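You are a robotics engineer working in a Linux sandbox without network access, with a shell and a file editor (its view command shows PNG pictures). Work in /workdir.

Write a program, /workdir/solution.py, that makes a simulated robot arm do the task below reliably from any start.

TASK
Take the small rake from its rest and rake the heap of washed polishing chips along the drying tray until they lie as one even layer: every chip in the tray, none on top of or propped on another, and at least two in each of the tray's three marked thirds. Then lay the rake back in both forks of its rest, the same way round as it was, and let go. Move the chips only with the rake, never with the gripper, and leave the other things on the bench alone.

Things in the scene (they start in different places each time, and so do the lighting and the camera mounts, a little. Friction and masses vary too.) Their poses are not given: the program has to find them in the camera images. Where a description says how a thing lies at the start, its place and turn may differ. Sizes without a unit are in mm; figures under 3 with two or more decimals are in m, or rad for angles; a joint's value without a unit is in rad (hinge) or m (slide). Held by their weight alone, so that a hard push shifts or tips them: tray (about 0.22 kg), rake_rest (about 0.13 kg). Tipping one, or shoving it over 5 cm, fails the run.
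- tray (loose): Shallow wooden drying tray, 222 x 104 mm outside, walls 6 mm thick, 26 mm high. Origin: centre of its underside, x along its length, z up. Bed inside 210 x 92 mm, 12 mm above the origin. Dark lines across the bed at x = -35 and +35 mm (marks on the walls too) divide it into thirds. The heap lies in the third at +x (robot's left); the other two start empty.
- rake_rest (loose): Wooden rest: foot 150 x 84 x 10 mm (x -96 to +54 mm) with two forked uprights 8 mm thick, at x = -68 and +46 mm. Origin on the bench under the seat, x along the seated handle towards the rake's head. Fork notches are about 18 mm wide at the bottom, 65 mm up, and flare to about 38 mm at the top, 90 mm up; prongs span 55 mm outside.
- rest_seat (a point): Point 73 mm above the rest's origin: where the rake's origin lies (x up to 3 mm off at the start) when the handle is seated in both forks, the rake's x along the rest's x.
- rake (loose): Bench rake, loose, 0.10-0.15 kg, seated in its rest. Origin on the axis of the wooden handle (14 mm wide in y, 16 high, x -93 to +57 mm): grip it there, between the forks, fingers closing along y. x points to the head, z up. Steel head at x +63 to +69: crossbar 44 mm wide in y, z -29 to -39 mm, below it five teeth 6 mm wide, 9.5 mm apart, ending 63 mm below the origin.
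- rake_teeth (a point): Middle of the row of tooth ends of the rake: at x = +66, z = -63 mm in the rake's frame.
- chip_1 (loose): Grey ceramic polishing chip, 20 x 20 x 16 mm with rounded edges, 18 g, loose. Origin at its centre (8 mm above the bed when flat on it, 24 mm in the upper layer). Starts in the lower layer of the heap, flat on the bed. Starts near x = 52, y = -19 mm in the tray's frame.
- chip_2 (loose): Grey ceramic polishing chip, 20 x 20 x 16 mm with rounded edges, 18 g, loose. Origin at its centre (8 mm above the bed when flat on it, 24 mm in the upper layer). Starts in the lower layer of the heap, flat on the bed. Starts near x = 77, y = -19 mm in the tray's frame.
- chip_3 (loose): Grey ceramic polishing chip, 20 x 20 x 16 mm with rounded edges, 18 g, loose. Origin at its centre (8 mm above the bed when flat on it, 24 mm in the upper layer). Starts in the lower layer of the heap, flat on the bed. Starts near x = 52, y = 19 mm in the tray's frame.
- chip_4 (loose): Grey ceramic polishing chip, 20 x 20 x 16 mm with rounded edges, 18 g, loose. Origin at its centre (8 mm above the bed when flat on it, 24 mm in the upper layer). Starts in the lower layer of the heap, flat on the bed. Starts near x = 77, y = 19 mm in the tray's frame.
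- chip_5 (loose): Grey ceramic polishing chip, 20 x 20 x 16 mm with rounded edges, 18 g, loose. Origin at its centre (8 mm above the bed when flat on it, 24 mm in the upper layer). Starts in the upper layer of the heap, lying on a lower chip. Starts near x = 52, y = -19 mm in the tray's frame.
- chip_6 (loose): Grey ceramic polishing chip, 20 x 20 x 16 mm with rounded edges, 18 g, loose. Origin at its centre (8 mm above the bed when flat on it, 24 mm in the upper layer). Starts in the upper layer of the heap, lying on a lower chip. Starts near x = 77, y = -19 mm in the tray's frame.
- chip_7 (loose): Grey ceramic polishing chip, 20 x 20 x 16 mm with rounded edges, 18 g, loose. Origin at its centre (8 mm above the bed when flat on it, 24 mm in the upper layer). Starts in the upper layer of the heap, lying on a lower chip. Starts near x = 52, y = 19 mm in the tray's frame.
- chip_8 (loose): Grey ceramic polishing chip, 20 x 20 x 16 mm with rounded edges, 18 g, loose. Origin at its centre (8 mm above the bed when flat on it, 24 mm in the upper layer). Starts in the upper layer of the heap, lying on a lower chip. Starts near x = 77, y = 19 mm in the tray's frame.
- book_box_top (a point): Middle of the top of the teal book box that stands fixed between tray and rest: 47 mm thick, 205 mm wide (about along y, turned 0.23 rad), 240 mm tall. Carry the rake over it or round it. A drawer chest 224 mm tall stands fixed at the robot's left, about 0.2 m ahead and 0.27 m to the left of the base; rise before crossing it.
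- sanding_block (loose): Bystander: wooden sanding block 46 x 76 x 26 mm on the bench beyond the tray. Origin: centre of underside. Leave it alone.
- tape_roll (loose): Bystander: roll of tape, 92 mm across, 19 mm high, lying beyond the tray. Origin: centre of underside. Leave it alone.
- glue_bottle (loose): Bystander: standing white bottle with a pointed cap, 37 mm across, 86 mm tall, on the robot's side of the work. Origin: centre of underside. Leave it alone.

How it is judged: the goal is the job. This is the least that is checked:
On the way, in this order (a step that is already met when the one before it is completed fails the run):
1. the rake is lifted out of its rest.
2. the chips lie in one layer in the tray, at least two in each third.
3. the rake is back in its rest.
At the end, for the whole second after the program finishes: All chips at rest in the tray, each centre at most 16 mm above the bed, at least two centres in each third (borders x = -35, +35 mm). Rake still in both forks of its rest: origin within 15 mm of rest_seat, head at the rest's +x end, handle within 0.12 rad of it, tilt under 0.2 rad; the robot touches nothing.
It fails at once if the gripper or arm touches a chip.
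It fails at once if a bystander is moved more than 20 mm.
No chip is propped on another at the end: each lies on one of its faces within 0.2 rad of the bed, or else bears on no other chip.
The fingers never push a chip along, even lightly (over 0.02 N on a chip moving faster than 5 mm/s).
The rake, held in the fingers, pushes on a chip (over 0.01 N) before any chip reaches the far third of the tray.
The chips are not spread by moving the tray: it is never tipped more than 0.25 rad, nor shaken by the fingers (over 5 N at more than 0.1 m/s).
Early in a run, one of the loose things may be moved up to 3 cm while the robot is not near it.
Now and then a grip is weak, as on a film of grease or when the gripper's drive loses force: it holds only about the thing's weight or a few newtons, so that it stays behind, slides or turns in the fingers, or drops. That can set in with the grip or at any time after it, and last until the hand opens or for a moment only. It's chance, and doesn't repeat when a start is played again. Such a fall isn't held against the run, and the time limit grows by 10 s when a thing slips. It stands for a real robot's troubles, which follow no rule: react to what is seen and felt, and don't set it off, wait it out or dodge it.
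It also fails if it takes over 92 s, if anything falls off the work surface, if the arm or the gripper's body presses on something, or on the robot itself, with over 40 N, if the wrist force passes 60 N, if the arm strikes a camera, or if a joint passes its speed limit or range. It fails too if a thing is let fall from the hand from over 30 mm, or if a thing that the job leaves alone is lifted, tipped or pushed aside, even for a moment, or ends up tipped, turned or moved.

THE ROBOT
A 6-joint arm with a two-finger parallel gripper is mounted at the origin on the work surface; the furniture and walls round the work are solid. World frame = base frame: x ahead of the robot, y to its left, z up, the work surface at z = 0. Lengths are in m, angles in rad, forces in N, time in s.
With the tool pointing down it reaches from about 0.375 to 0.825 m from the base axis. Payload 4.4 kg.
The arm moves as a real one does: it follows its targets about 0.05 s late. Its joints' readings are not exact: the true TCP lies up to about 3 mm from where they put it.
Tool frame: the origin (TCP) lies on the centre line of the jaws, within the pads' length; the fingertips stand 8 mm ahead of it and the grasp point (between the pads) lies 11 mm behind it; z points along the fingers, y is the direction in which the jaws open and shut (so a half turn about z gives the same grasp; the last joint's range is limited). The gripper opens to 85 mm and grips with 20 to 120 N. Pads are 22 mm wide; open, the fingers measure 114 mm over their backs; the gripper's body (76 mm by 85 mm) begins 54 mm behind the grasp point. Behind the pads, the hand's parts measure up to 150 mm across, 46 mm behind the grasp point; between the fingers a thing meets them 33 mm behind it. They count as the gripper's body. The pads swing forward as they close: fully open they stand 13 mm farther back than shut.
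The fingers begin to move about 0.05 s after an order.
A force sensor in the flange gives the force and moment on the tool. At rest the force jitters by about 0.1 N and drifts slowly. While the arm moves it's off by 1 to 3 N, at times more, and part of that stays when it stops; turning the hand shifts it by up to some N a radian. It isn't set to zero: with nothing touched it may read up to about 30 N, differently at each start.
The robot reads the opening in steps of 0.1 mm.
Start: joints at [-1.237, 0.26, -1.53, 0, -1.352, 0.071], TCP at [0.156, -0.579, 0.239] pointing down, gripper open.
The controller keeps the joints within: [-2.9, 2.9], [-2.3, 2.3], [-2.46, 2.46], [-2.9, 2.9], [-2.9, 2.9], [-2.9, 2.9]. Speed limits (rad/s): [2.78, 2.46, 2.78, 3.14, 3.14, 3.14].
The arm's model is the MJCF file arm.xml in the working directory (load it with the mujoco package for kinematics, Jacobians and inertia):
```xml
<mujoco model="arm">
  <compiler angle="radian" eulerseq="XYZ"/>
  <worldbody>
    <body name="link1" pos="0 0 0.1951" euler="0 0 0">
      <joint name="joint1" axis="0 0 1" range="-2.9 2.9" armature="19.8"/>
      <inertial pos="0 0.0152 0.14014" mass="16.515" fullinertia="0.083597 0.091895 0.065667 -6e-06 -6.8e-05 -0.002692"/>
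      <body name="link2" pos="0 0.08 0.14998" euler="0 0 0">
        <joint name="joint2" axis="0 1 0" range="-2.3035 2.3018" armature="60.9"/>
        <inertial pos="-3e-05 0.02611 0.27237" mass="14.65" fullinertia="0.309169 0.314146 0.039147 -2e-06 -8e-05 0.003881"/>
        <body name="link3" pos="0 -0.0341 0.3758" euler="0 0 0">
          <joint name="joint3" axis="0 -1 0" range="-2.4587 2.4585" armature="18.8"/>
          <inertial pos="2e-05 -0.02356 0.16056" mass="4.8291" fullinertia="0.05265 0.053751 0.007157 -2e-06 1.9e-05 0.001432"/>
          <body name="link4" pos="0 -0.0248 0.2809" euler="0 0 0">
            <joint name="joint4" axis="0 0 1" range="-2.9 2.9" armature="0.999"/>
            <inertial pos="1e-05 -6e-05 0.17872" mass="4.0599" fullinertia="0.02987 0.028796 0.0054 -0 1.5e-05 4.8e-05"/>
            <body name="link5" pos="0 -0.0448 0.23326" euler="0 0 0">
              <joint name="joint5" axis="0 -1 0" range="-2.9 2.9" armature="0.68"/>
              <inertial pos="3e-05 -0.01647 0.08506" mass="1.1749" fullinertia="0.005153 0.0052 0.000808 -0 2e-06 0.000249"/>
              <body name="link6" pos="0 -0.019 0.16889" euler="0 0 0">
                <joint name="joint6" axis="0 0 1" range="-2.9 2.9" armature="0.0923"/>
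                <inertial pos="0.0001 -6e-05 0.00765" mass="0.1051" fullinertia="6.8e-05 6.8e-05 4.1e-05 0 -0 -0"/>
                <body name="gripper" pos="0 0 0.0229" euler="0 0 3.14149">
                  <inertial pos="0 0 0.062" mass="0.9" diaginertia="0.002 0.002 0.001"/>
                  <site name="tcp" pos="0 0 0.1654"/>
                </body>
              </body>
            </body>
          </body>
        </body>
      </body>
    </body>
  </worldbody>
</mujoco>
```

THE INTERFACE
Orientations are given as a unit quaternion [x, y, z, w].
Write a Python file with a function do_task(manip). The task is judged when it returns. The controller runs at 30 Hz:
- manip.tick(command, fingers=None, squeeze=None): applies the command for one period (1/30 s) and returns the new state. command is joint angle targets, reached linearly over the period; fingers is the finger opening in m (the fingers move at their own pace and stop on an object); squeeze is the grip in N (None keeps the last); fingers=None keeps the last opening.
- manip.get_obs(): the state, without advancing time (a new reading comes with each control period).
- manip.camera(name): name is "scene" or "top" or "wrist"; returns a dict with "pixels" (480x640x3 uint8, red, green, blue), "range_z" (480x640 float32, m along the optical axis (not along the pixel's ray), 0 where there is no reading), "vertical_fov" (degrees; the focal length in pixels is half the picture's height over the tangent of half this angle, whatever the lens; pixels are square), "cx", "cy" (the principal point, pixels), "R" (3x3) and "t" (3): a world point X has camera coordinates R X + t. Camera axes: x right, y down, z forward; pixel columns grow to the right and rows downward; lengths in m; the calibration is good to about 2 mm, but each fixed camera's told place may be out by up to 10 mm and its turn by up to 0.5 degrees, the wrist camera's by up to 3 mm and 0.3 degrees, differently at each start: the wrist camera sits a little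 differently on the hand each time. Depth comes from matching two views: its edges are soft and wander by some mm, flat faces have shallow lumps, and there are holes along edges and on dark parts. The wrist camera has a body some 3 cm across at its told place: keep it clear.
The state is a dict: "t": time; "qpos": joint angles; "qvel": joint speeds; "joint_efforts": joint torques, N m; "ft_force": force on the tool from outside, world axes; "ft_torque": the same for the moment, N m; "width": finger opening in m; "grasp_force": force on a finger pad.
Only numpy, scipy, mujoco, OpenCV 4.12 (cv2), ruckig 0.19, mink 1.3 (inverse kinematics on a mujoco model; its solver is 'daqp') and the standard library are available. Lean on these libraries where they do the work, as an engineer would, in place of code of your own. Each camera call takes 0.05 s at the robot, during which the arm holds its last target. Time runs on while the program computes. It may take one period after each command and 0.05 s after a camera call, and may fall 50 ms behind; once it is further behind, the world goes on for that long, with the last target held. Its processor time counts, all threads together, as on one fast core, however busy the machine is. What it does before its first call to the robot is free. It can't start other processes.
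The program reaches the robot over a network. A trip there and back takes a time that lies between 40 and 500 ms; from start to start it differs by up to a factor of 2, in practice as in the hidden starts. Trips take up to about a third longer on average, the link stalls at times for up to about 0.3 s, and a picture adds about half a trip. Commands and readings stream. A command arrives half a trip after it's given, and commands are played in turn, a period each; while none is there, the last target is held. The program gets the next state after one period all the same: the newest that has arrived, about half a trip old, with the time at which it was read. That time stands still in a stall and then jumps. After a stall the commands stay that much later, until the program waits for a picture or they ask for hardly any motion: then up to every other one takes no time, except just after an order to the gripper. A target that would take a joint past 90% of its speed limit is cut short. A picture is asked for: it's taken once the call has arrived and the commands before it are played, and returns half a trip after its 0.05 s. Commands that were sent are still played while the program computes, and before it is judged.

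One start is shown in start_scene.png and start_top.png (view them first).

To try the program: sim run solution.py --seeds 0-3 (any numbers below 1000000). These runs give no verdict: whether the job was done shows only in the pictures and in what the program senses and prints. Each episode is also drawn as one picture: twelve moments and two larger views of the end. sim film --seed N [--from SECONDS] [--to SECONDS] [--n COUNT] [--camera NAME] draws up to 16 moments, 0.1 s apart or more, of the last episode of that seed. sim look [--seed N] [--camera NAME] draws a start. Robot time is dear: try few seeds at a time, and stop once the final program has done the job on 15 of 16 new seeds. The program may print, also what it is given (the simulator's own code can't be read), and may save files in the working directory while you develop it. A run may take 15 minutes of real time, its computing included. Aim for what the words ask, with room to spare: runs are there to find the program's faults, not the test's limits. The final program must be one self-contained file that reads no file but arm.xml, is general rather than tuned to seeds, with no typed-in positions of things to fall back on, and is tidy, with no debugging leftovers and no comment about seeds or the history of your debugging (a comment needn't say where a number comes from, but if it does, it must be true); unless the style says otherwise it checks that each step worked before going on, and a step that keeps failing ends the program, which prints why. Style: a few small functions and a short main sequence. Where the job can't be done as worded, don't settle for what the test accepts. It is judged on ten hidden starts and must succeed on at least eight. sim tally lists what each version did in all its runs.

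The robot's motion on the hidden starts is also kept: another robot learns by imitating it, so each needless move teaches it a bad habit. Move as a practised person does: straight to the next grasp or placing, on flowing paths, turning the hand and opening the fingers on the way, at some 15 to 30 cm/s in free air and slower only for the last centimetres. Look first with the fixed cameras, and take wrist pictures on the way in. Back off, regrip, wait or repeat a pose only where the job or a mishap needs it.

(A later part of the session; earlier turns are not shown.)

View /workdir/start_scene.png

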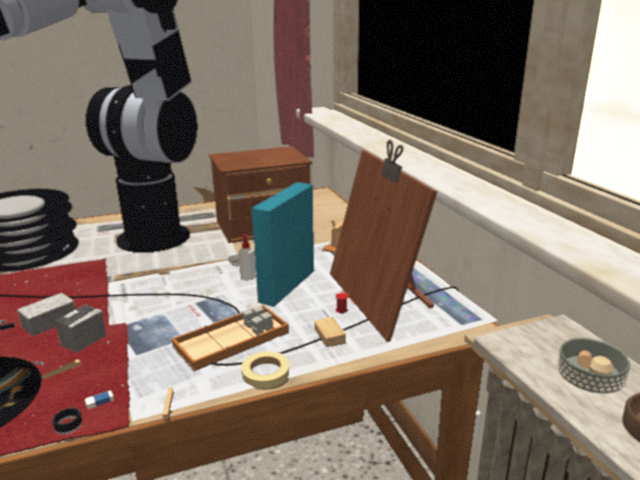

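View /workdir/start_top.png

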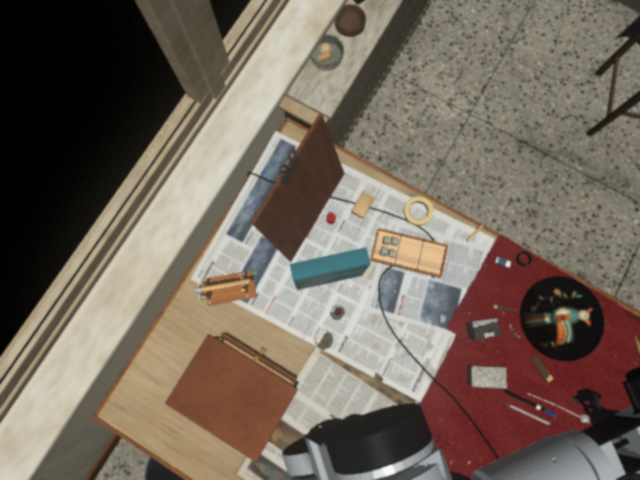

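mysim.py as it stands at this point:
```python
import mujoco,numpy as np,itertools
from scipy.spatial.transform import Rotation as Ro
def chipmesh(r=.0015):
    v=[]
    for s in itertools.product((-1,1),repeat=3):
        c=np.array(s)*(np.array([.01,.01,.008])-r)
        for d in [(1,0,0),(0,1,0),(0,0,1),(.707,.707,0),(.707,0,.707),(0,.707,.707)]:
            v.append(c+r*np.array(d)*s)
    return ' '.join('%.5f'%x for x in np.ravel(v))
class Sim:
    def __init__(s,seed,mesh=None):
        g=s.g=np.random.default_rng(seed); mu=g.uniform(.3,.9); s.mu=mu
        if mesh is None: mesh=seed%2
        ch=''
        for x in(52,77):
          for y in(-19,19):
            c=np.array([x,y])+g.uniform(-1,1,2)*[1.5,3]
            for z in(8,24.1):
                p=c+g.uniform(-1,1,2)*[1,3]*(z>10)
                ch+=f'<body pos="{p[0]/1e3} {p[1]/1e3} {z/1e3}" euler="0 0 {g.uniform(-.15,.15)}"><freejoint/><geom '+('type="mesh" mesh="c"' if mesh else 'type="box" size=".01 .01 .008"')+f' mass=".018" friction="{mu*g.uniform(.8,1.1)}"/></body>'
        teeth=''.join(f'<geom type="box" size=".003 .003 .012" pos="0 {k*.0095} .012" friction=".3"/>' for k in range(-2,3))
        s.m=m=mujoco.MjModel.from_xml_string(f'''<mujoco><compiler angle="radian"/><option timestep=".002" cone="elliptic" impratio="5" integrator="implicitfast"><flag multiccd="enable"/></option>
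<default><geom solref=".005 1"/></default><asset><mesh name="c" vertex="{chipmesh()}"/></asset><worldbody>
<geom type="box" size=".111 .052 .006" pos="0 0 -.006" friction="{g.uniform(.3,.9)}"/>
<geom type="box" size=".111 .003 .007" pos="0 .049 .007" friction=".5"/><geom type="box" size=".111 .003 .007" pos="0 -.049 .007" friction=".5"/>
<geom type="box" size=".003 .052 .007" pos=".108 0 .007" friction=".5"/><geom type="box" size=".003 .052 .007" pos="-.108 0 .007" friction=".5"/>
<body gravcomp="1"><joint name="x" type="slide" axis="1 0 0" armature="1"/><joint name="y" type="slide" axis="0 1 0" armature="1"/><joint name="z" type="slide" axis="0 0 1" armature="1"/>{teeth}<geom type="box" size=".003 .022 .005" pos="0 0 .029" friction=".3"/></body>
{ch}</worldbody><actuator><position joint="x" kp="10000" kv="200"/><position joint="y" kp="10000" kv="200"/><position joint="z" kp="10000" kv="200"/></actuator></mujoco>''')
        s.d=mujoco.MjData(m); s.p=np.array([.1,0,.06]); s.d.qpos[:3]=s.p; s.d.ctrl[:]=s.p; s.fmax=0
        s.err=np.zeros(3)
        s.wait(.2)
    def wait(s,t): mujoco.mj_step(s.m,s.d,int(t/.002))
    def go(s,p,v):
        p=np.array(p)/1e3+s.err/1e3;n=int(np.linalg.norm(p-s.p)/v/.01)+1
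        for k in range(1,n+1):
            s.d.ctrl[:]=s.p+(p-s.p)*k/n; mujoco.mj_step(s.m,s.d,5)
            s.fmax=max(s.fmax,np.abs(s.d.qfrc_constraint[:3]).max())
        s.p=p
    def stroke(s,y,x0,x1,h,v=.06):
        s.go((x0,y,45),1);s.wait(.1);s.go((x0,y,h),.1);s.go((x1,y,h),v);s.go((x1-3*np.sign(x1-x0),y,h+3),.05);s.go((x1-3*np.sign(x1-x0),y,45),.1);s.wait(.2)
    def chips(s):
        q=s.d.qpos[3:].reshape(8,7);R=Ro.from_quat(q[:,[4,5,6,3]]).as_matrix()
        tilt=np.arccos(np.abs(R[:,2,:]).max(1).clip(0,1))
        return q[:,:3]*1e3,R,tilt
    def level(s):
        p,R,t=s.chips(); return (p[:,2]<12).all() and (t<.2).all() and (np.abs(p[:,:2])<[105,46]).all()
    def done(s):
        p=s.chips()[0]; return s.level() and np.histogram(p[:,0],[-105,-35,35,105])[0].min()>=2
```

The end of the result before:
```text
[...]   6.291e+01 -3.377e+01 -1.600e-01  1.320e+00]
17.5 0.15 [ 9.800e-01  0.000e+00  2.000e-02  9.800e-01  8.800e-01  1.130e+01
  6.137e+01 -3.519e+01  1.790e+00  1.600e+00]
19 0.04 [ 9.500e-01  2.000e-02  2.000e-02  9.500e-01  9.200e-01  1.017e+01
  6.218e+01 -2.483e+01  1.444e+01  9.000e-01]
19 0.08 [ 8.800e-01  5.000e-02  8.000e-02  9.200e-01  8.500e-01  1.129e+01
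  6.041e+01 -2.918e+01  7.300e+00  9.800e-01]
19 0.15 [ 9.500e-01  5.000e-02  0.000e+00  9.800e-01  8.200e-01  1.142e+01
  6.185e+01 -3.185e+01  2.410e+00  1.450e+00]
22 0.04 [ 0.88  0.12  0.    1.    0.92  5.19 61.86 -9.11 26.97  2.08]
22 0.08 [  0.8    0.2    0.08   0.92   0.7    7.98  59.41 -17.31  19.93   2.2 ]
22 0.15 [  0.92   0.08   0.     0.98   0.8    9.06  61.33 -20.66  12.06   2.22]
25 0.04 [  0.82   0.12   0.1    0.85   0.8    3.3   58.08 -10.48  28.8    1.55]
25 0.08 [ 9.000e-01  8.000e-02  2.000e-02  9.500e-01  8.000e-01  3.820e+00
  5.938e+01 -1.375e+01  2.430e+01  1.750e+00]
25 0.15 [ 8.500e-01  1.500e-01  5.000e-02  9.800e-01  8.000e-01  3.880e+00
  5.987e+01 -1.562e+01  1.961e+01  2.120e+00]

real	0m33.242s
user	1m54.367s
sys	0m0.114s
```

```bash
cd /workdir; cat > part_a.py <<'E'
"""Rake a heap of chips into one even layer, then put the rake back in its rest.

Poses are 4x4 matrices in metres. Shapes, chips and strokes are in millimetres.
"""
import itertools
from collections import namedtuple

import cv2
import mink
import mujoco
import numpy as np
from scipy import ndimage, optimize
from scipy.spatial.transform import Rotation, Slerp

cv2.setNumThreads(1)
inv = np.linalg.inv

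DT = 1 / 30
FAST, NEAR, SLOW = 0.28, 0.12, 0.05     # m/s: free air, near things, in contact
TURN_RATE = 1.2                         # rad/s
SQUEEZE = 80                            # N
OPEN = 0.045                            # m, finger opening round the handle
EMPTY = 0.008                           # m, fingers narrower than this hold nothing
BUMP = 18                               # N, a change of wrist force that stops a move

# Shapes are boxes (x0, x1, y0, y1, z0, z1) in the thing's own frame.
RAKE = [(-93, 57, -7, 7, -8, 8), (53, 61, -8.5, 8.5, -8.5, 8.5), (57, 69, -6, 6, -6, 6),
        (63, 69, -6, 6, -30, 0), (63, 69, -22, 22, -63, -29)]
TRAY = [(-111, 111, -52, 52, 0, 12), (-111, 111, -52, -46, 0, 26), (-111, 111, 46, 52, 0, 26),
        (-111, -105, -52, 52, 0, 26), (105, 111, -52, 52, 0, 26)]
REST = [(-96, 54, -42, 42, 0, 10)] + [
    (x - 4, x + 4, *sorted((side * y0, side * y1)), z0, z1) for x in (-68, 46) for side in (-1, 1)
    for y0, y1, z0, z1 in ((0, 16, 10, 65), (11, 20, 62, 74), (15, 24, 70, 82), (19, 27.5, 78, 90))]
SEAT = (0, 0, 0.073)                    # the rake's origin in the rest's frame
TEETH = (0.066, 0, -0.063)              # middle of the tooth ends in the rake's frame
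BED = 12                                # height of the tray's bed

# Plan views: a band of heights, and the rectangles (x0, x1, y0, y1, in or out) that lie in it.
TRAY_PLAN = [((-20, 7), [(-126, 126, -67, 67, 1), (-116, 116, -57, 57, 0)]),
             ((7, 21), [(-99, 35, -40, 40, 1)]),
             ((17, 34), [(-111, 111, -52, 52, 1), (-105, 105, -46, 46, 0)]),
             ((24, 58), [(42, 87, -29, 29, 1), (42, 87, -9, 9, 0)])]
REST_PLAN = [((-20, 7), [(-111, 60, -57, 57, 1), (-101, 60, -47, 47, 0)]),
             ((7, 20), [(-96, 54, -42, 42, 1), (-96, 54, -12, 12, 0),
                        (-76, -60, -30, 30, 0), (38, 54, -30, 30, 0)]),
             ((62, 100), [(-72, -64, -27, 27, 1), (42, 50, -27, 27, 1)]),
             ((-20, 25), [(-98, -84, -28, 28, 1), (-98, -84, -14, 14, 0)])]
SEATED_PLAN = REST_PLAN + [((62, 100), [(-93, 57, -7, 7, 1)]), ((25, 100), [(60, 72, -22, 22, 1)])]

# Spheres (x, y, z, radius) round the hand and its camera in the tool frame, and round the rake.
HAND_SPHERES = np.array([(80, -10, -135, 24), (0, 0, -90, 48), (0, 0, -140, 48), (0, 0, -200, 55),
                         (0, 0, -270, 65), (0, 42, -57, 30), (0, -42, -57, 30),
                         (0, 25, -15, 16), (0, -25, -15, 16)]) / 1000
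RAKE_SPHERES = np.array([(-85, 0, 0, 12), (-45, 0, 0, 12), (60, 0, 0, 12), (66, 0, -45, 28),
                         (30, 0, -65, 28)]) / 1000
WORK_LOW, WORK_HIGH = np.array([0.28, -0.65]), np.array([0.85, 0.65])   # the arm's reach ahead


class Failure(Exception):
    """A step that cannot be done."""


class Mishap(Exception):
    """The rake has slipped or the hand has run into something."""


# ---------------------------------------------------------------- geometry

def pose(p=(0, 0, 0), yaw=0.0, pitch=0.0, roll=0.0):
    T = np.eye(4)
    T[:3, :3] = Rotation.from_euler("ZYX", [yaw, pitch, roll]).as_matrix()
    T[:3, 3] = p
    return T


def apply(T, points):
    return points @ T[:3, :3].T + T[:3, 3]


def yaw_of(T):
    return np.arctan2(T[1, 0], T[0, 0])


def raised(T, dz):
    return pose((0, 0, dz)) @ T


def angle_between(A, B):
    return Rotation.from_matrix(A[:3, :3] @ B[:3, :3].T).magnitude()


def blended_path(start, legs, blend):
    """One pose a period along straight legs (pose, speed), with corners and ends smoothed."""
    knots, times = [start], [0.0]
    for T, speed in legs:
        travel = np.linalg.norm(T[:3, 3] - knots[-1][:3, 3]) / speed
        times.append(times[-1] + max(travel, angle_between(T, knots[-1]) / TURN_RATE, 1e-3))
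        knots.append(T)
    knots = np.array(knots)
    t = np.clip(np.arange(-blend / 2, times[-1] + blend / 2 + DT, DT), 0, times[-1])
    path = np.tile(np.eye(4), (len(t), 1, 1))
    path[:, :3, :3] = Slerp(times, Rotation.from_matrix(knots[:, :3, :3]))(t).as_matrix()
    path[:, :3, 3] = np.transpose([np.interp(t, times, x) for x in knots[:, :3, 3].T])
    window = np.hanning(2 * int(blend / DT / 2) + 3)
    path = ndimage.convolve1d(path, window / window.sum(), axis=0, mode="nearest")
    path[:, :3, :3] = Rotation.from_matrix(path[:, :3, :3]).as_matrix()
    return path


# ---------------------------------------------------------------- the arm

class Arm:
    """Streams tool paths to the robot and watches the wrist force and the grip."""

    def __init__(self, manip):
        self.manip = manip
        self.config = mink.Configuration(mujoco.MjModel.from_xml_path("arm.xml"))
        self.task = mink.FrameTask("tcp", "site", position_cost=1.0, orientation_cost=0.3)
        self.obs = manip.get_obs()
        self.q = self.obs["qpos"].copy()
        self.holding = False

    def fk(self, q):
        self.config.update(q)
        return self.config.get_transform_frame_to_world("tcp", "site").as_matrix()

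    def ik(self, T, q, steps=2):
        self.config.update(q)
        self.task.set_target(mink.SE3.from_matrix(T))
        for _ in range(steps):
            self.config.integrate_inplace(mink.solve_ik(self.config, [self.task], 1.0, "daqp", 1e-5), 1.0)
        return self.config.q

    @property
    def tool(self):
        return self.fk(self.q)

    def tick(self, fingers=None, squeeze=None):
        self.obs = self.manip.tick(self.q, fingers, squeeze)

    def move(self, legs, fingers=None, blend=0.4, limit=BUMP):
        force = self.obs["ft_force"]
        for T in blended_path(self.tool, legs, blend):
            self.q = self.ik(T, self.q)
            self.tick(fingers)
            if self.holding and self.obs["width"] < EMPTY:
                raise Mishap("the rake has left the fingers")
            if np.linalg.norm(self.obs["ft_force"] - force) > limit:
                self.q = self.obs["qpos"].copy()
                raise Mishap("the hand has met something")

    def set_fingers(self, opening):
        """Open or close the fingers and wait until they have got there or stopped on something."""
        for _ in range(45):
            self.tick(opening, SQUEEZE)
            width = self.obs["width"]
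            if abs(width - opening) < 0.006 or (opening == 0 and self.obs["grasp_force"] > SQUEEZE / 2):
                break
        self.holding = opening == 0 and width > EMPTY

    def look(self):
        """A wrist picture: world points without the hand's own, and the tool's pose when it was taken."""
        for _ in range(3):
            self.tick()
        shot = self.manip.camera("wrist")
        self.tick()
        tool = self.fk(self.obs["qpos"])
        points = cloud(shot)
        local = apply(inv(tool), points)
        own = (local[:, 0] < 0.022) & (local[:, 2] < 0.012) & (np.linalg.norm(local, axis=1) < 0.13)
        return levelled(points[~own], shot), tool


# ---------------------------------------------------------------- seeing

def cloud(shot):
    v, u = np.nonzero(shot["range_z"])
    focal = 240 / np.tan(np.radians(shot["vertical_fov"]) / 2)
    rays = np.c_[(u - shot["cx"]) / focal, (v - shot["cy"]) / focal, np.ones(len(u))]
    return (rays * shot["range_z"][v, u, None] - shot["t"]) @ shot["R"]


def levelled(points, shot):
    """The points turned about the camera and lowered so that the bench lies at z = 0."""
    eye = -shot["R"].T @ shot["t"]
    near = points[np.abs(points[:, 2]) < 0.03][::11]
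    A = np.c_[near[:, :2] - eye[:2], np.ones(len(near))]
    plane = np.array([0, 0, np.percentile(near[:, 2], 35)])
    for tolerance in (0.008, 0.005, 0.004, 0.003):
        on = np.abs(near[:, 2] - A @ plane) < tolerance
        plane = np.linalg.lstsq(A[on], near[on, 2], rcond=None)[0]
    return apply(pose(eye - (0, 0, plane[2]), pitch=plane[0], roll=-plane[1]), points - eye)


def height_map(points, low, high, cell):
    """Highest point in each cell; NaN where there is none."""
    shape = np.ceil((np.array(high) - low) / cell).astype(int)
    ij = np.floor((points[:, :2] - low) / cell).astype(int)
    inside = np.all((ij >= 0) & (ij < shape), axis=1)
    heights = np.full(shape, -np.inf)
    np.maximum.at(heights, tuple(ij[inside].T), points[inside, 2])
    return np.where(np.isfinite(heights), heights, np.nan)


def match_plan(points, plan, name, near=None):
    """Where a plan view best fits the heights: anywhere in reach, or close to the pose `near`."""
    if near is None:
        low, high, cell, yaws = WORK_LOW - 0.1, WORK_HIGH + 0.1, 0.006, np.arange(-np.pi, np.pi, 0.14)
    else:
        low, high, cell = near[:2, 3] - 0.205, near[:2, 3] + 0.205, 0.003
        yaws = yaw_of(near) + np.arange(-0.4, 0.41, 0.05)
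    heights = 1000 * height_map(points[points[:, 2] < 0.11], low, high, cell)
    bands = [np.where(np.isnan(heights), 0.3, (heights > z0) & (heights < z1)).astype(np.float32)
             for (z0, z1), _ in plan]
    n = int(0.145 / cell)
    x, y = np.mgrid[-n:n + 1, -n:n + 1] * cell * 1000
    best, found = 0.5, None
    for yaw in yaws:
        u, v = x * np.cos(yaw) + y * np.sin(yaw), y * np.cos(yaw) - x * np.sin(yaw)
        score = 0
        for band, (_, rectangles) in zip(bands, plan):
            mask = np.zeros(x.shape, np.float32)
            for x0, x1, y0, y1, value in rectangles:
                mask[(u >= x0) & (u <= x1) & (v >= y0) & (v <= y1)] = value
            score = score + cv2.matchTemplate(band, mask / mask.sum(), cv2.TM_CCORR) / len(plan)
        ij = np.unravel_index(score.argmax(), score.shape)
        if score[ij] > best:
            best, found = score[ij], pose((*(low + (np.array(ij) + n + 0.5) * cell), 0), yaw)
    if found is None:
        raise Failure(f"cannot find the {name}")
    return found


def distance_to(shape, T, points):
    """Signed distance in mm from the points to a shape at pose T."""
    boxes = np.array(shape, float).reshape(-1, 3, 2)
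    local = 1000 * (points - T[:3, 3]) @ T[:3, :3]
    d = np.abs(local[:, None] - boxes.mean(2)) - np.ptp(boxes, axis=2) / 2
    return (np.linalg.norm(np.maximum(d, 0), axis=2) + np.minimum(d.max(2), 0)).min(1)


def thinned(points, count):
    return points[np.random.default_rng(0).permutation(len(points))[:count]]


def fit_shape(shape, T, points, free):
    """Refine the pose T of a shape; `free` indexes (x, y, z, yaw, pitch, roll) in its own frame."""
    def moved(values):
        step = np.zeros(6)
        step[free] = values
        return T @ pose(step[:3] / 1000, *step[3:] / 100)

    points = thinned(points, 20000)
    values = np.zeros(len(free))
    for reach, scale in ((8, 3.0), (4, 1.0)):
        near = points[distance_to(shape, moved(values), points) < reach][:1500]
        values = optimize.least_squares(
            lambda v: np.r_[distance_to(shape, moved(v), near), 0.05 * v], values,
            loss="soft_l1", f_scale=scale, x_scale=1.0, max_nfev=12, ftol=1e-4).x
    return moved(values)


def within(points, T, box):
    """The points inside a box in the frame T."""
    low, high = np.reshape(box, (3, 2)).T / 1000
    local = apply(inv(T), points)
    return points[np.all((local > low) & (local < high), axis=1)]


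def find_tray(points, near):
    tray = match_plan(points, TRAY_PLAN[:3], "tray", near)
    local = apply(inv(tray), points) * 1000
    rim = (np.abs(local[:, 0]) > 99) | (np.abs(local[:, 1]) > 41)
    tray = fit_shape(TRAY, tray, within(points[rim], tray, (-120, 120, -60, 60, 16, 30)), [0, 1, 3])
    bed = within(points, tray, (-100, 100, -42, 42, BED - 4, BED + 4))
    return raised(tray, np.median(bed[:, 2]) - BED / 1000)


def find_rest(points, near):
    rest = match_plan(points, REST_PLAN, "rest", near)
    sides = points[np.abs(apply(inv(rest), points)[:, 1]) > 0.012]
    foot = within(sides, rest, (-105, 60, -50, 50, 7, 13))
    forks = within(sides, rest, (-80, 56, -35, 35, 60, 95))
    return fit_shape(REST, rest, np.r_[thinned(foot, 2 * len(forks)), forks], [0, 1, 3])
E
cat > t2.py <<'E'
from part_a import *
import pickle,glob,time
class M:
    def get_obs(s): return {'qpos':np.zeros(6)}
def pr(n,T): print(n,(T[:3,3]*1000).round(1),Rotation.from_matrix(T[:3,:3]).as_euler('ZYX').round(3))
for f in sorted(glob.glob('data/h*.pkl')):
    d=pickle.load(open(f,'rb'));t=time.process_time()
    for P in (cloud(d['top']),levelled(cloud(d['top']),d['top'])):
        tray=match_plan(P,TRAY_PLAN,'');rest=match_plan(P,SEATED_PLAN,'') ; pr('top',tray);pr('top',rest)
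    print(time.process_time()-t)
    for n in('tray1','tray2'):
        t=time.process_time();P=levelled(cloud(d[n]),d[n]);pr(n,find_tray(P,tray));print(time.process_time()-t)
    for n in('rest0','rest1','rest2'):
        t=time.process_time();P=levelled(cloud(d[n]),d[n]);r=find_rest(P,rest);pr(n,r)
        k=r@pose(SEAT)
        Q=within(P,k,(-100,80,-25,25,-40,14));L=apply(inv(k),Q);Q=Q[(np.abs(L[:,1])<.009)|(L[:,0]>.058)]
        pr('   rake',inv(r)@fit_shape(RAKE,k,Q,[0,1,2,3,4,5]));print(time.process_time()-t)
E
OMP_NUM_THREADS=1 python t2.py
```

```text
top [ 441. -507.    0.] [-2.022  0.     0.   ]
top [453. 255.   0.] [1.758 0.    0.   ]
top [ 537. -225.    0.] [1.338 0.    0.   ]
top [459. 261.   0.] [1.758 0.    0.   ]
0.29363988900000004
tray1 [ 533.3 -232.9   -2.3] [1.292 0.    0.   ]
0.15245005599999994
tray2 [ 532.5 -235.1   -2.4] [1.289 0.    0.   ]
0.13701010800000002
rest0 [445.7 251.9   0. ] [1.722 0.    0.   ]
   rake [ 0.3 -0.4 71.9] [-0.006 -0.004  0.015]
0.27055823199999995
rest1 [446.2 251.6   0. ] [1.716 0.    0.   ]
   rake [ 0.7 -0.3 72. ] [ 0.003 -0.002  0.027]
0.27170603399999993
rest2 [445.6 251.2   0. ] [1.718 0.    0.   ]
   rake [ 0.6 -0.1 72. ] [-0.005 -0.002 -0.01 ]
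0.29377798899999985
top [ 465. -225.    0.] [0.218 0.    0.   ]
top [483. 339.   0.] [1.338 0.    0.   ]
top [ 561. -255.    0.] [1.618 0.    0.   ]
top [489. 351.   0.] [1.338 0.    0.   ]
0.27072754199999993
tray1 [ 557.9 -255.9   -2.2] [1.626 0.    0.   ]
0.13735083899999978
tray2 [ 557.5 -256.3   -2.7] [1.624 0.    0.   ]
0.15387147700000003
rest0 [483.9 347.9   0. ] [1.368 0.    0.   ]
   rake [ 1.9 -0.2 71.9] [ 0.003 -0.001  0.024]
0.281091285
rest1 [483.6 348.    0. ] [1.372 0.    0.   ]
   rake [ 1.3 -0.1 72. ] [ 0.004 -0.001 -0.01 ]
0.2545562640000001
rest2 [483.8 347.7   0. ] [1.369 0.    0.   ]
   rake [ 1.1 -0.  72. ] [ 0.006 -0.001 -0.014]
0.280677764
```

```bash
cd /workdir; cat > t3.py <<'E'
from part_a import *
import pickle,glob,time
for f in sorted(glob.glob('data/h*.pkl')):
    d=pickle.load(open(f,'rb'))
    for n in('tray1','tray2'):
        P=levelled(cloud(d[n]),d[n]);T=find_tray(P,d['tray'])
        L=apply(inv(T),P)*1e3; R=apply(inv(T),cloud(d[n]))*1e3
        bed=(np.abs(L[:,0])<100)&(np.abs(L[:,1])<42)&(np.abs(L[:,2]-12)<3)
        print([np.linalg.lstsq(np.c_[X[bed,:2],np.ones(bed.sum())],X[bed,2],rcond=None)[0].round(4) for X in(L,R)],
         np.median(L[(np.abs(L[:,0])<100)&(np.abs(np.abs(L[:,1])-49)<1.5)&(np.abs(L[:,2]-26)<4),2]),np.median(L[(np.abs(L[:,0])<100)&(np.abs(L[:,1])<40)&(np.abs(L[:,2]-44)<4),2]))
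E
OMP_NUM_THREADS=1 python t3.py
```

```text
[array([7.60000e-03, 7.00000e-04, 1.21047e+01]), array([4.20000e-03, 3.60000e-03, 1.57913e+01])] 25.934698175447352 44.12901145748194
[array([ 3.00000e-03, -4.20000e-03,  1.20289e+01]), array([4.30000e-03, 4.90000e-03, 1.63072e+01])] 25.8446082285908 43.8381323357592
[array([ 9.40000e-03, -2.40000e-03,  1.21482e+01]), array([4.00000e-03, 7.00000e-04, 1.69022e+01])] 25.948218504342947 44.3188793035067
[array([ 1.04000e-02, -6.20000e-03,  1.20463e+01]), array([3.90000e-03, 1.70000e-03, 1.73143e+01])] 25.971873606985206 44.3405947691881
```

```bash
cd /workdir; python - <<'E'
s=open('part_a.py').read()
s=s.replace("return levelled(points[~own], shot), tool","return points[~own], tool")
s=s.replace("""    heights = 1000 * height_map(points[points[:, 2] < 0.11], low, high, cell)
""","""    heights = height_map(points[points[:, 2] < 0.11], low, high, cell)
    floor = np.percentile(heights[np.abs(heights) < 0.03], 25)
    heights = 1000 * (heights - floor)
""")
s=s.replace("(np.array(ij) + n + 0.5) * cell), 0), yaw)","(np.array(ij) + n + 0.5) * cell), floor), yaw)")
s=s.replace("return raised(tray, np.median(bed[:, 2]) - BED / 1000)","return raised(tray, np.median(bed[:, 2]) - tray[2, 3] - BED / 1000)")
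s=s.replace("""    foot = within(sides, rest, (-105, 60, -50, 50, 7, 13))
""","""    top = within(sides, rest, (-55, 35, -38, 38, 5, 16))
    rest = raised(rest, np.median(top[:, 2]) - rest[2, 3] - 0.010)
    foot = within(sides, rest, (-105, 60, -50, 50, 7, 13))
""")
open('part_a.py','w').write(s)
E
cat > part_b.py <<'E'


# ---------------------------------------------------------------- chips and strokes

# A stroke of the teeth in the tray's frame: along y = lane from x = start to x = end, `height` above the bed.
Stroke = namedtuple("Stroke", "lane start end height")
SKIM, DRAG, HOVER = 19, 5, 44           # tooth heights: over one layer, in it, over the heap
CHIP, CHIP_COUNT, BORDER, END_WALL = 20, 8, 35, 105


def chip_cells(points, tray):
    """(x, y, height above the bed) of each square millimetre of the tray that a chip covers."""
    local = 1000 * apply(inv(tray), points) - (0, 0, BED)
    low = np.array([-103, -44])
    heights = height_map(local[(local[:, 2] > -5) & (local[:, 2] < 55)], low, -low, 1)
    gap, nearest = ndimage.distance_transform_edt(np.isnan(heights), return_indices=True)
    heights = ndimage.median_filter(np.where(gap < 1.5, heights[tuple(nearest)], 0), 3)
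    covered = ndimage.binary_opening(heights > 12.5, np.ones((5, 5)))
    return np.c_[np.argwhere(covered) + low + 0.5, heights[covered]]


def centres_of(cells, count):
    cv2.setRNGSeed(0)
    stop = (cv2.TERM_CRITERIA_EPS | cv2.TERM_CRITERIA_MAX_ITER, 30, 0.1)
    return cv2.kmeans(np.float32(cells[:, :2]), count, None, stop, 12, cv2.KMEANS_PP_CENTERS)[2]


def lies_on_a_face(cells, centre):
    top = cells[np.linalg.norm(cells[:, :2] - centre, axis=1) < 6.5]
    if len(top) < 30:
        return False
    plane = np.linalg.lstsq(np.c_[top[:, :2] - centre, np.ones(len(top))], top[:, 2], rcond=None)[0]
    return np.hypot(*plane[:2]) < 0.17 and plane[2] < 21.8


def find_chips(cells):
    """Centres of the chips, and of those on top of or propped on others. Stacked chips hide the rest."""
    high = cells[cells[:, 2] > 23]
    if len(high) > 60:
        return None, centres_of(high, max(1, round(len(high) / CHIP ** 2)))
    if len(cells) < 0.6 * CHIP_COUNT * CHIP ** 2:
        raise Failure("cannot see all the chips in the tray")
    chips = centres_of(cells, CHIP_COUNT)
    return chips, chips[[not lies_on_a_face(cells, chip) for chip in chips]]


def skim_strokes(cells, proud):
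    """Strokes just over the bottom layer that sweep the proud chips off, towards the most free bed."""
    strokes = []
    while len(proud):
        in_row = proud[:, 1] < proud[:, 1].min() + CHIP
        row, proud = proud[in_row], proud[~in_row]
        lane = np.clip(1.3 * row[:, 1].mean(), -20, 20)
        under = cells[np.abs(cells[:, 1] - lane) < 24]
        options = []
        for way in (-1, 1):
            x, row_x = way * under[:, 0], way * row[:, 0]
            start = row_x.min() - 21
            while np.any((np.abs(x - start) < 6) & (under[:, 2] > SKIM - 1)):
                start -= 2
            last = END_WALL - 12 - np.sum(x > start) / CHIP
            end = min(max(row_x.max() + 62, x.max() + 25), last)
            options.append((last - row_x.max(), Stroke(lane, way * start, way * end, SKIM)))
        strokes.append(max(options)[1])
    return strokes


def shortfall(xs, margin):
    """How far the chips are from lying two in each third, `margin` clear of the borders."""
    xs = np.sort(xs)
    middle = min(max(0, margin - BORDER - a) + max(0, b + margin - BORDER) for a, b in zip(xs[2:5], xs[3:6]))
    return max(0, xs[1] + BORDER + margin) + middle + max(0, BORDER + margin - xs[-2])


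def dragged(chips, lane, start, end):
    """The chips' x after a stroke towards +x, and how many the rake's ends only graze."""
    x, y = chips.T.astype(float)
    moved, grazed = [], 0
    for i in np.argsort(x):
        pushers = [x[j] + CHIP for j in moved if abs(y[j] - y[i]) < 16]
        if start < x[i] < end + 13:
            if abs(y[i] - lane) < 22:
                pushers.append(end + 13)
            grazed += 17 < abs(y[i] - lane) < 32
        if pushers and max(pushers) > x[i]:
            x[i] = max(pushers)
            moved.append(i)
    return x, grazed, max(x[moved], default=0)


def drag_stroke(cells, chips):
    """The stroke on the bed, from a gap the teeth fit in, that leaves the chips most evenly spread."""
    even = np.linspace(-80, 80, CHIP_COUNT)
    options = []
    for lane, way in itertools.product((20, -20, 10, -10, 0), (-1, 1)):
        taken = np.unique(np.r_[-END_WALL, way * cells[np.abs(cells[:, 1] - lane) < 24, 0]])
        for behind, ahead in zip(taken, taken[1:]):
            if ahead - behind < 11:
                continue
            start = max((behind + ahead) / 2, ahead - 10)
            for end in np.arange(ahead + 5, END_WALL, 5):
                x, grazed, front = dragged(chips * (way, 1), lane, start, end)
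                if front > END_WALL - 18:
                    break
                cost = (3 * shortfall(x, 9) + np.abs(np.sort(x) - even).mean() + 6 * grazed
                        + 2 * max(0, 15 - (ahead - behind)) + 0.03 * (end - start))
                options.append((cost, Stroke(lane, way * start, way * end, DRAG)))
    if not options:
        raise Failure("there is no gap among the chips for the teeth")
    return min(options)[1]


def plan_strokes(cells):
    """The strokes to make before looking again; none once the layer is even."""
    chips, proud = find_chips(cells)
    if len(proud):
        return skim_strokes(cells, proud)
    return [drag_stroke(cells, chips)] if shortfall(chips[:, 0], 3) > 0 else []
E
python - <<'E'
s=open('/workdir/mysim.py').read()
s=s.replace('''<geom type="box" size=".111 .052 .006"''','''<geom type="plane" size="1 1 1" pos="0 0 -.012" friction=".3"/><geom type="box" size=".111 .052 .006"''') if 0 else s
s+='''
    def points(s):
        "ray-cast depth from the look pose, blurred and noisy"
        import cv2
        eye=np.array([-.02,.12,.31]);u,v=np.mgrid[-.125:.125:.0008,-.065:.065:.0008]
        D=np.c_[u.ravel(),v.ravel(),0*u.ravel()]-eye
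        p,R,_=s.chips();t=np.ones(len(D))
        for c,r in zip(p/1e3,R):
            o=(eye-c)@r;d=D@r;h=np.array([.0098,.0098,.008])
            a=(-h-o)/d;b=(h-o)/d;n=np.minimum(a,b).max(1);f=np.maximum(a,b).min(1)
            t=np.where(n<f,np.minimum(t,n),t)
        t=cv2.GaussianBlur(t.reshape(u.shape),(0,0),1.0)+(cv2.GaussianBlur(s.g.normal(size=u.shape),(0,0),8)*.012+s.g.normal(size=u.shape)*.0004)/.31
        return eye+D*t.reshape(-1,1)+[0,0,.012]
'''
open('/workdir/mysim.py','w').write(s)
E
cat > e2.py <<'E'
import sys
from mysim import *
from multiprocessing import Pool
exec(open('part_a.py').read()+open('part_b.py').read())
def f(seed):
    s=Sim(seed);s.err=s.g.uniform(-1.5,1.5,3);log=[]
    try:
      for k in range(9):
        st=plan_strokes(chip_cells(s.points(),np.eye(4)))
        if not st:break
        log.append((s.level(),[tuple(np.round(x).astype(int).tolist()) for x in st]))
        for a in st:s.stroke(*a,.05 if a[3]>10 else .08)
    except Failure as e: log.append((str(e),[]))
    return seed,s.done(),sum(len(l[1]) for l in log),round(s.fmax,1),np.histogram(s.chips()[0][:,0],[-105,-35,35,105])[0],log
with Pool(4) as P: R=P.map(f,range(200))
for r in R[:3]:print(r)
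for r in R:
    if not r[1] or r[2]>4:print(r)
print(np.mean([r[1] for r in R]),np.bincount([r[2] for r in R]),np.percentile([r[3] for r in R],[50,90,99]))
E
export OMP_NUM_THREADS=1; time python e2.py
```

```text
(0, np.True_, 3, np.float64(9.4), array([3, 3, 2]), [(np.False_, [(-20, 99, -11, 19), (20, 99, -10, 19)]), (np.True_, [(20, 96, -4, 5)])])
(1, np.True_, 3, np.float64(17.1), array([3, 3, 2]), [(np.False_, [(-20, 98, -8, 19), (20, 102, -11, 19)]), (np.True_, [(-20, 96, -4, 5)])])
(2, np.True_, 3, np.float64(3.1), array([2, 4, 2]), [(np.False_, [(-20, 103, -12, 19), (20, 100, -10, 19)]), (np.True_, [(20, 97, -2, 5)])])
(181, np.True_, 5, np.float64(28.3), array([2, 4, 2]), [(np.False_, [(-20, 101, -12, 19), (20, 99, -9, 19)]), (np.False_, [(20, -38, 16, 19)]), (np.True_, [(20, 95, -4, 5)]), (np.True_, [(20, 2, -22, 5)])])
1.0 [  0   0   7 170  22   1] [ 4.55  25.33  48.103]

real	0m26.186s
user	1m38.542s
sys	0m0.123s
```

```bash
cd /workdir; cat > part_c.py <<'E'


# ---------------------------------------------------------------- the bench and the ways across it

class Bench:
    """What the top camera shows: rough poses of the tray and the rest, and the room round everything."""
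    CELL = 0.01

    def __init__(self, shot):
        points = levelled(cloud(shot), shot)
        self.tray = match_plan(points, TRAY_PLAN, "tray")
        self.rest = match_plan(points, SEATED_PLAN, "rake in its rest")
        heights = np.nan_to_num(height_map(points, WORK_LOW, WORK_HIGH, self.CELL))
        heights = ndimage.grey_opening(ndimage.grey_closing(heights, 2), 2)
        free = np.arange(0.5, 60) * self.CELL > heights[..., None]
        self.room = ndimage.distance_transform_edt(free, self.CELL) - self.CELL / 2

    def clearance(self, tools, spheres):
        """For each tool pose, the least gap between the spheres and the things on the bench."""
        centres = spheres[:, :3] @ tools[:, :3, :3].transpose(0, 2, 1) + tools[:, None, :3, 3]
        index = (centres - (*WORK_LOW, 0)) / self.CELL - 0.5
        return (ndimage.map_coordinates(self.room, index.T, order=1, mode="nearest").T - spheres[:, 3]).min(1)

    def route(self, start, goal, held=None):
        """Legs of a short way from start to goal that keeps the hand, and the rake if held, clear."""
        spheres = HAND_SPHERES
        if held is not None:
            spheres = np.r_[spheres, np.c_[apply(held, RAKE_SPHERES[:, :3]), RAKE_SPHERES[:, 3]]]
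        share = np.linspace(0, 1, 41)
        tools = np.tile(np.eye(4), (len(share), 1, 1))
        tools[:, :3, :3] = Slerp([0, 1], Rotation.from_matrix([start[:3, :3], goal[:3, :3]]))(share).as_matrix()
        a, b = start[:3, 3], goal[:3, 3]
        best = np.inf
        for k, dx, dz in itertools.product((8, 14, 20, 26, 32), np.arange(0, -0.13, -0.03), np.arange(0, 0.21, 0.04)):
            via = a + share[k] * (b - a) + (dx, 0, dz)
            tools[:, :3, 3] = np.transpose([np.interp(share, [0, share[k], 1], x) for x in zip(a, via, b)])
            tight = np.maximum(0, 0.045 - self.clearance(tools, spheres))
            cramped = np.maximum(0, 0.34 - np.hypot(*tools[:, :2, 3].T))
            cost = np.linalg.norm(via - a) + np.linalg.norm(b - via) + 150 * np.sum(tight ** 2 + cramped ** 2)
            if cost < best:
                best, legs = cost, [(tools[k].copy(), FAST), (goal, FAST)]
        return legs


def grip(lean, along=0.008):
    """The tool's pose in the rake's frame, with the camera over the head and the hand leaning to the tail."""
    return pose((along, 0, 0), pitch=-lean, roll=np.pi) @ pose((0, 0, 0.010))


def choose_grip(bench, rake):
    """The grip nearest a slight lean that leaves hand and camera room beside the tall things."""
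    leans = np.arange(0.1, 0.51, 0.05)
    room = bench.clearance(np.array([rake @ grip(lean) for lean in leans]), HAND_SPHERES[:5])
    return grip(leans[np.argmax(np.minimum(room, 0.04) - 0.01 * np.abs(leans - 0.25))])


def seated_rake(points, rest):
    rake = rest @ pose(SEAT)
    own = np.r_[within(points, rake, (-105, 58, -9, 9, 0, 14)), within(points, rake, (58, 85, -26, 26, -40, 14))]
    return fit_shape(RAKE, rake, own, [0, 1, 2, 3, 4])


def rake_in_hand(points, tool, held):
    """The rake's pose in the tool's frame, allowing for its having slid or turned between the pads."""
    local = within(apply(inv(tool), points), np.eye(4), (22, 130, -30, 30, -70, 110))
    local = local[apply(tool, local)[:, 2] > tool[2, 3] - 0.085]
    return fit_shape(RAKE, held, local, [0, 1, 2, 4])


# ---------------------------------------------------------------- the steps

def take_rake(arm, bench):
    rake = bench.rest @ pose(SEAT)
    view = rake @ pose((-0.015, 0, 0.10)) @ choose_grip(bench, rake)
    arm.move(bench.route(arm.tool, view), fingers=OPEN, blend=0.7)
    points, _ = arm.look()
    bench.rest = find_rest(points, bench.rest)
    rake = seated_rake(points, bench.rest)
    grasp = rake @ choose_grip(bench, rake)
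    arm.move([(raised(grasp, 0.035), 0.2), (grasp, 0.08)], blend=0.3)
    arm.set_fingers(0)
    if not arm.holding:
        raise Mishap("the fingers closed on nothing")
    return inv(grasp) @ rake


def teeth_at(tray, held, x, y, height):
    """The tool pose that holds the rake level with its teeth at a place in the tray."""
    return tray @ pose(np.array([x, y, BED + height]) / 1000 - TEETH) @ inv(held)


def stroke_legs(tray, held, stroke):
    lane, start, end, height = stroke
    back = end + 3 * np.sign(start - end)
    return [(teeth_at(tray, held, x, lane, z), speed) for x, z, speed in (
        (start, HOVER, FAST), (start, height + 8, NEAR), (start, height, SLOW),
        (end, height, SLOW if height == SKIM else 1.5 * SLOW), (back, height + 4, SLOW), (back, HOVER, NEAR))]


def spread_chips(arm, bench, held):
    lift = raised(arm.tool, 0.11)
    view = teeth_at(bench.tray, held, 60, 110, 110)
    arm.move([(raised(arm.tool, 0.02), 0.1), (lift, 0.2)] + bench.route(lift, view, held), blend=0.5)
    for _ in range(9):
        points, tool = arm.look()
        held = rake_in_hand(points, tool, held)
        bench.tray = find_tray(points, bench.tray)
        strokes = plan_strokes(chip_cells(points, bench.tray))
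        if not strokes:
            return held
        legs = [leg for stroke in strokes for leg in stroke_legs(bench.tray, held, stroke)]
        arm.move(legs + [(teeth_at(bench.tray, held, 10, 110, 105), FAST)], blend=0.3)
    raise Failure("the chips will not lie in one even layer")


def return_rake(arm, bench, held):
    view = bench.rest @ pose(SEAT) @ pose((-0.01, 0, 0.125)) @ inv(held)
    arm.move(bench.route(arm.tool, view, held), blend=0.6)
    points, tool = arm.look()
    held = rake_in_hand(points, tool, held)
    bench.rest = find_rest(points, bench.rest)
    seat = bench.rest @ pose(SEAT) @ inv(held)
    arm.move([(raised(seat, 0.085), 0.2), (raised(seat, 0.02), 0.15), (raised(seat, 0.0005), 0.04)], blend=0.3)
    arm.holding = False
    arm.set_fingers(OPEN)
    arm.move([(raised(seat, 0.09), 0.2)])
    points, _ = arm.look()
    bench.rest = find_rest(points, bench.rest)
    seated_rake(points, bench.rest)


def do_task(manip):
    arm = Arm(manip)
    try:
        bench = Bench(manip.camera("top"))
        held = take_rake(arm, bench)
        held = spread_chips(arm, bench, held)
        return_rake(arm, bench, held)
    except (Failure, Mishap) as failure:
        print("Stopped:", failure)
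E
cat > shim.py <<'E'


import pickle as _p, os as _os, time as _time, traceback as _tb
_do=do_task
class _M:
    def __init__(s,m): s.m=m; s.ticks=[]; s.shots=[]; s.o=None
    def get_obs(s): s.o=s.m.get_obs(); return s.o
    def tick(s,q,f=None,sq=None):
        s.o=s.m.tick(q,f,sq); s.ticks.append((np.array(q),f,s.o)); return s.o
    def camera(s,n):
        c=s.m.camera(n); s.shots.append((n,len(s.ticks),c)); return c
def _fmt(r):
    if isinstance(r,np.ndarray) and r.shape==(4,4): return '%s %s'%((r[:3,3]*1e3).round(1),Rotation.from_matrix(r[:3,:3]).as_euler('ZYX').round(3))
    if isinstance(r,(list,tuple)): return '['+', '.join(_fmt(x) for x in r)+']'
    if isinstance(r,np.ndarray): return str(r.round().astype(int).tolist()) if r.size<40 else 'arr'
    if isinstance(r,(float,np.floating)): return '%.3g'%r
    return str(r)
def _wrap(n):
    f=globals()[n]
    def g(*a,**k):
        try: r=f(*a,**k)
        except Exception as e:
            print('%5.1f'%_m.o['t'],n,'raised',repr(e)); raise
        print('%5.1f'%_m.o['t'],n,_fmt(r)); return r
    globals()[n]=g
for _n in 'find_rest find_tray seated_rake rake_in_hand plan_strokes find_chips choose_grip find_rake take_rake return_rake spread_chips set_down fallen_rake recover'.split():
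    if _n in globals(): _wrap(_n)
def do_task(manip):
    global _m
    _m=_M(manip)
    try: _do(_m)
    except Exception: _tb.print_exc(file=__import__('sys').stdout)
    name='data/r%06d_%d.pkl'%(int(abs(_m.shots[0][2]['t'][0])*1e6),_time.time()%100000)
    F=np.array([t[2]['ft_force'] for t in _m.ticks])
    print(name,'maxdF',np.linalg.norm(F-F[0],axis=1).max().round(1))
    _p.dump((_m.ticks,_m.shots),open(name,'wb'))
E
cat > mk.sh <<'E'
cat part_a.py part_b.py part_c.py > solution.py; cat solution.py shim.py > dev.py
E
sh mk.sh; sim run dev.py --seeds 0,3
```

```text
seed 0: ran (7.96 s, 0.44 s of it while the program computed)
  peaks (forces smoothed over 0.04 s; joint_speed as a share of its limit): {'wrist_N': 13.67, 'joint_speed': 0.27}
  printed:
      0.0 choose_grip [ 9.5 -0.  -9.9] [ 0.    -0.15   3.142]
      4.8 find_rest [445.4 251.2   1.6] [1.713 0.    0.   ]
      4.8 seated_rake [445.3 251.2  74.4] [ 1.721 -0.002  0.   ]
      4.8 choose_grip [  9.  -0. -10.] [ 0.    -0.1    3.142]
      6.5 take_rake [ -8.    0.  -10.8] [-0.    -0.1    3.142]
      6.6 spread_chips raised Mishap('the hand has met something')
    Stopped: the hand has met something
    data/r087778_22004.pkl maxdF 25.7
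seed 3: ran (8.56 s, 0.46 s of it while the program computed)
  peaks (forces smoothed over 0.04 s; joint_speed as a share of its limit): {'wrist_N': 16.0, 'joint_speed': 0.27}
  printed:
      0.0 choose_grip [11.4 -0.  -9.4] [ 0.    -0.35   3.142]
      5.2 find_rest [483.2 347.2   2.4] [1.367 0.    0.   ]
      5.2 seated_rake [483.4 348.5  75.1] [ 1.371 -0.     0.   ]
      5.2 choose_grip [11.  -0.  -9.6] [ 0.    -0.3    3.142]
      6.9 take_rake [ -7.6   0.  -12.4] [-0.    -0.3    3.142]
      7.2 spread_chips raised Mishap('the hand has met something')
    Stopped: the hand has met something
    data/r075935_22005.pkl maxdF 20.7
seed 0 drawn, picture: /workdir/pics/film_8_0.png
seed 3 drawn, picture: /workdir/pics/film_8_3.png
2 run
```

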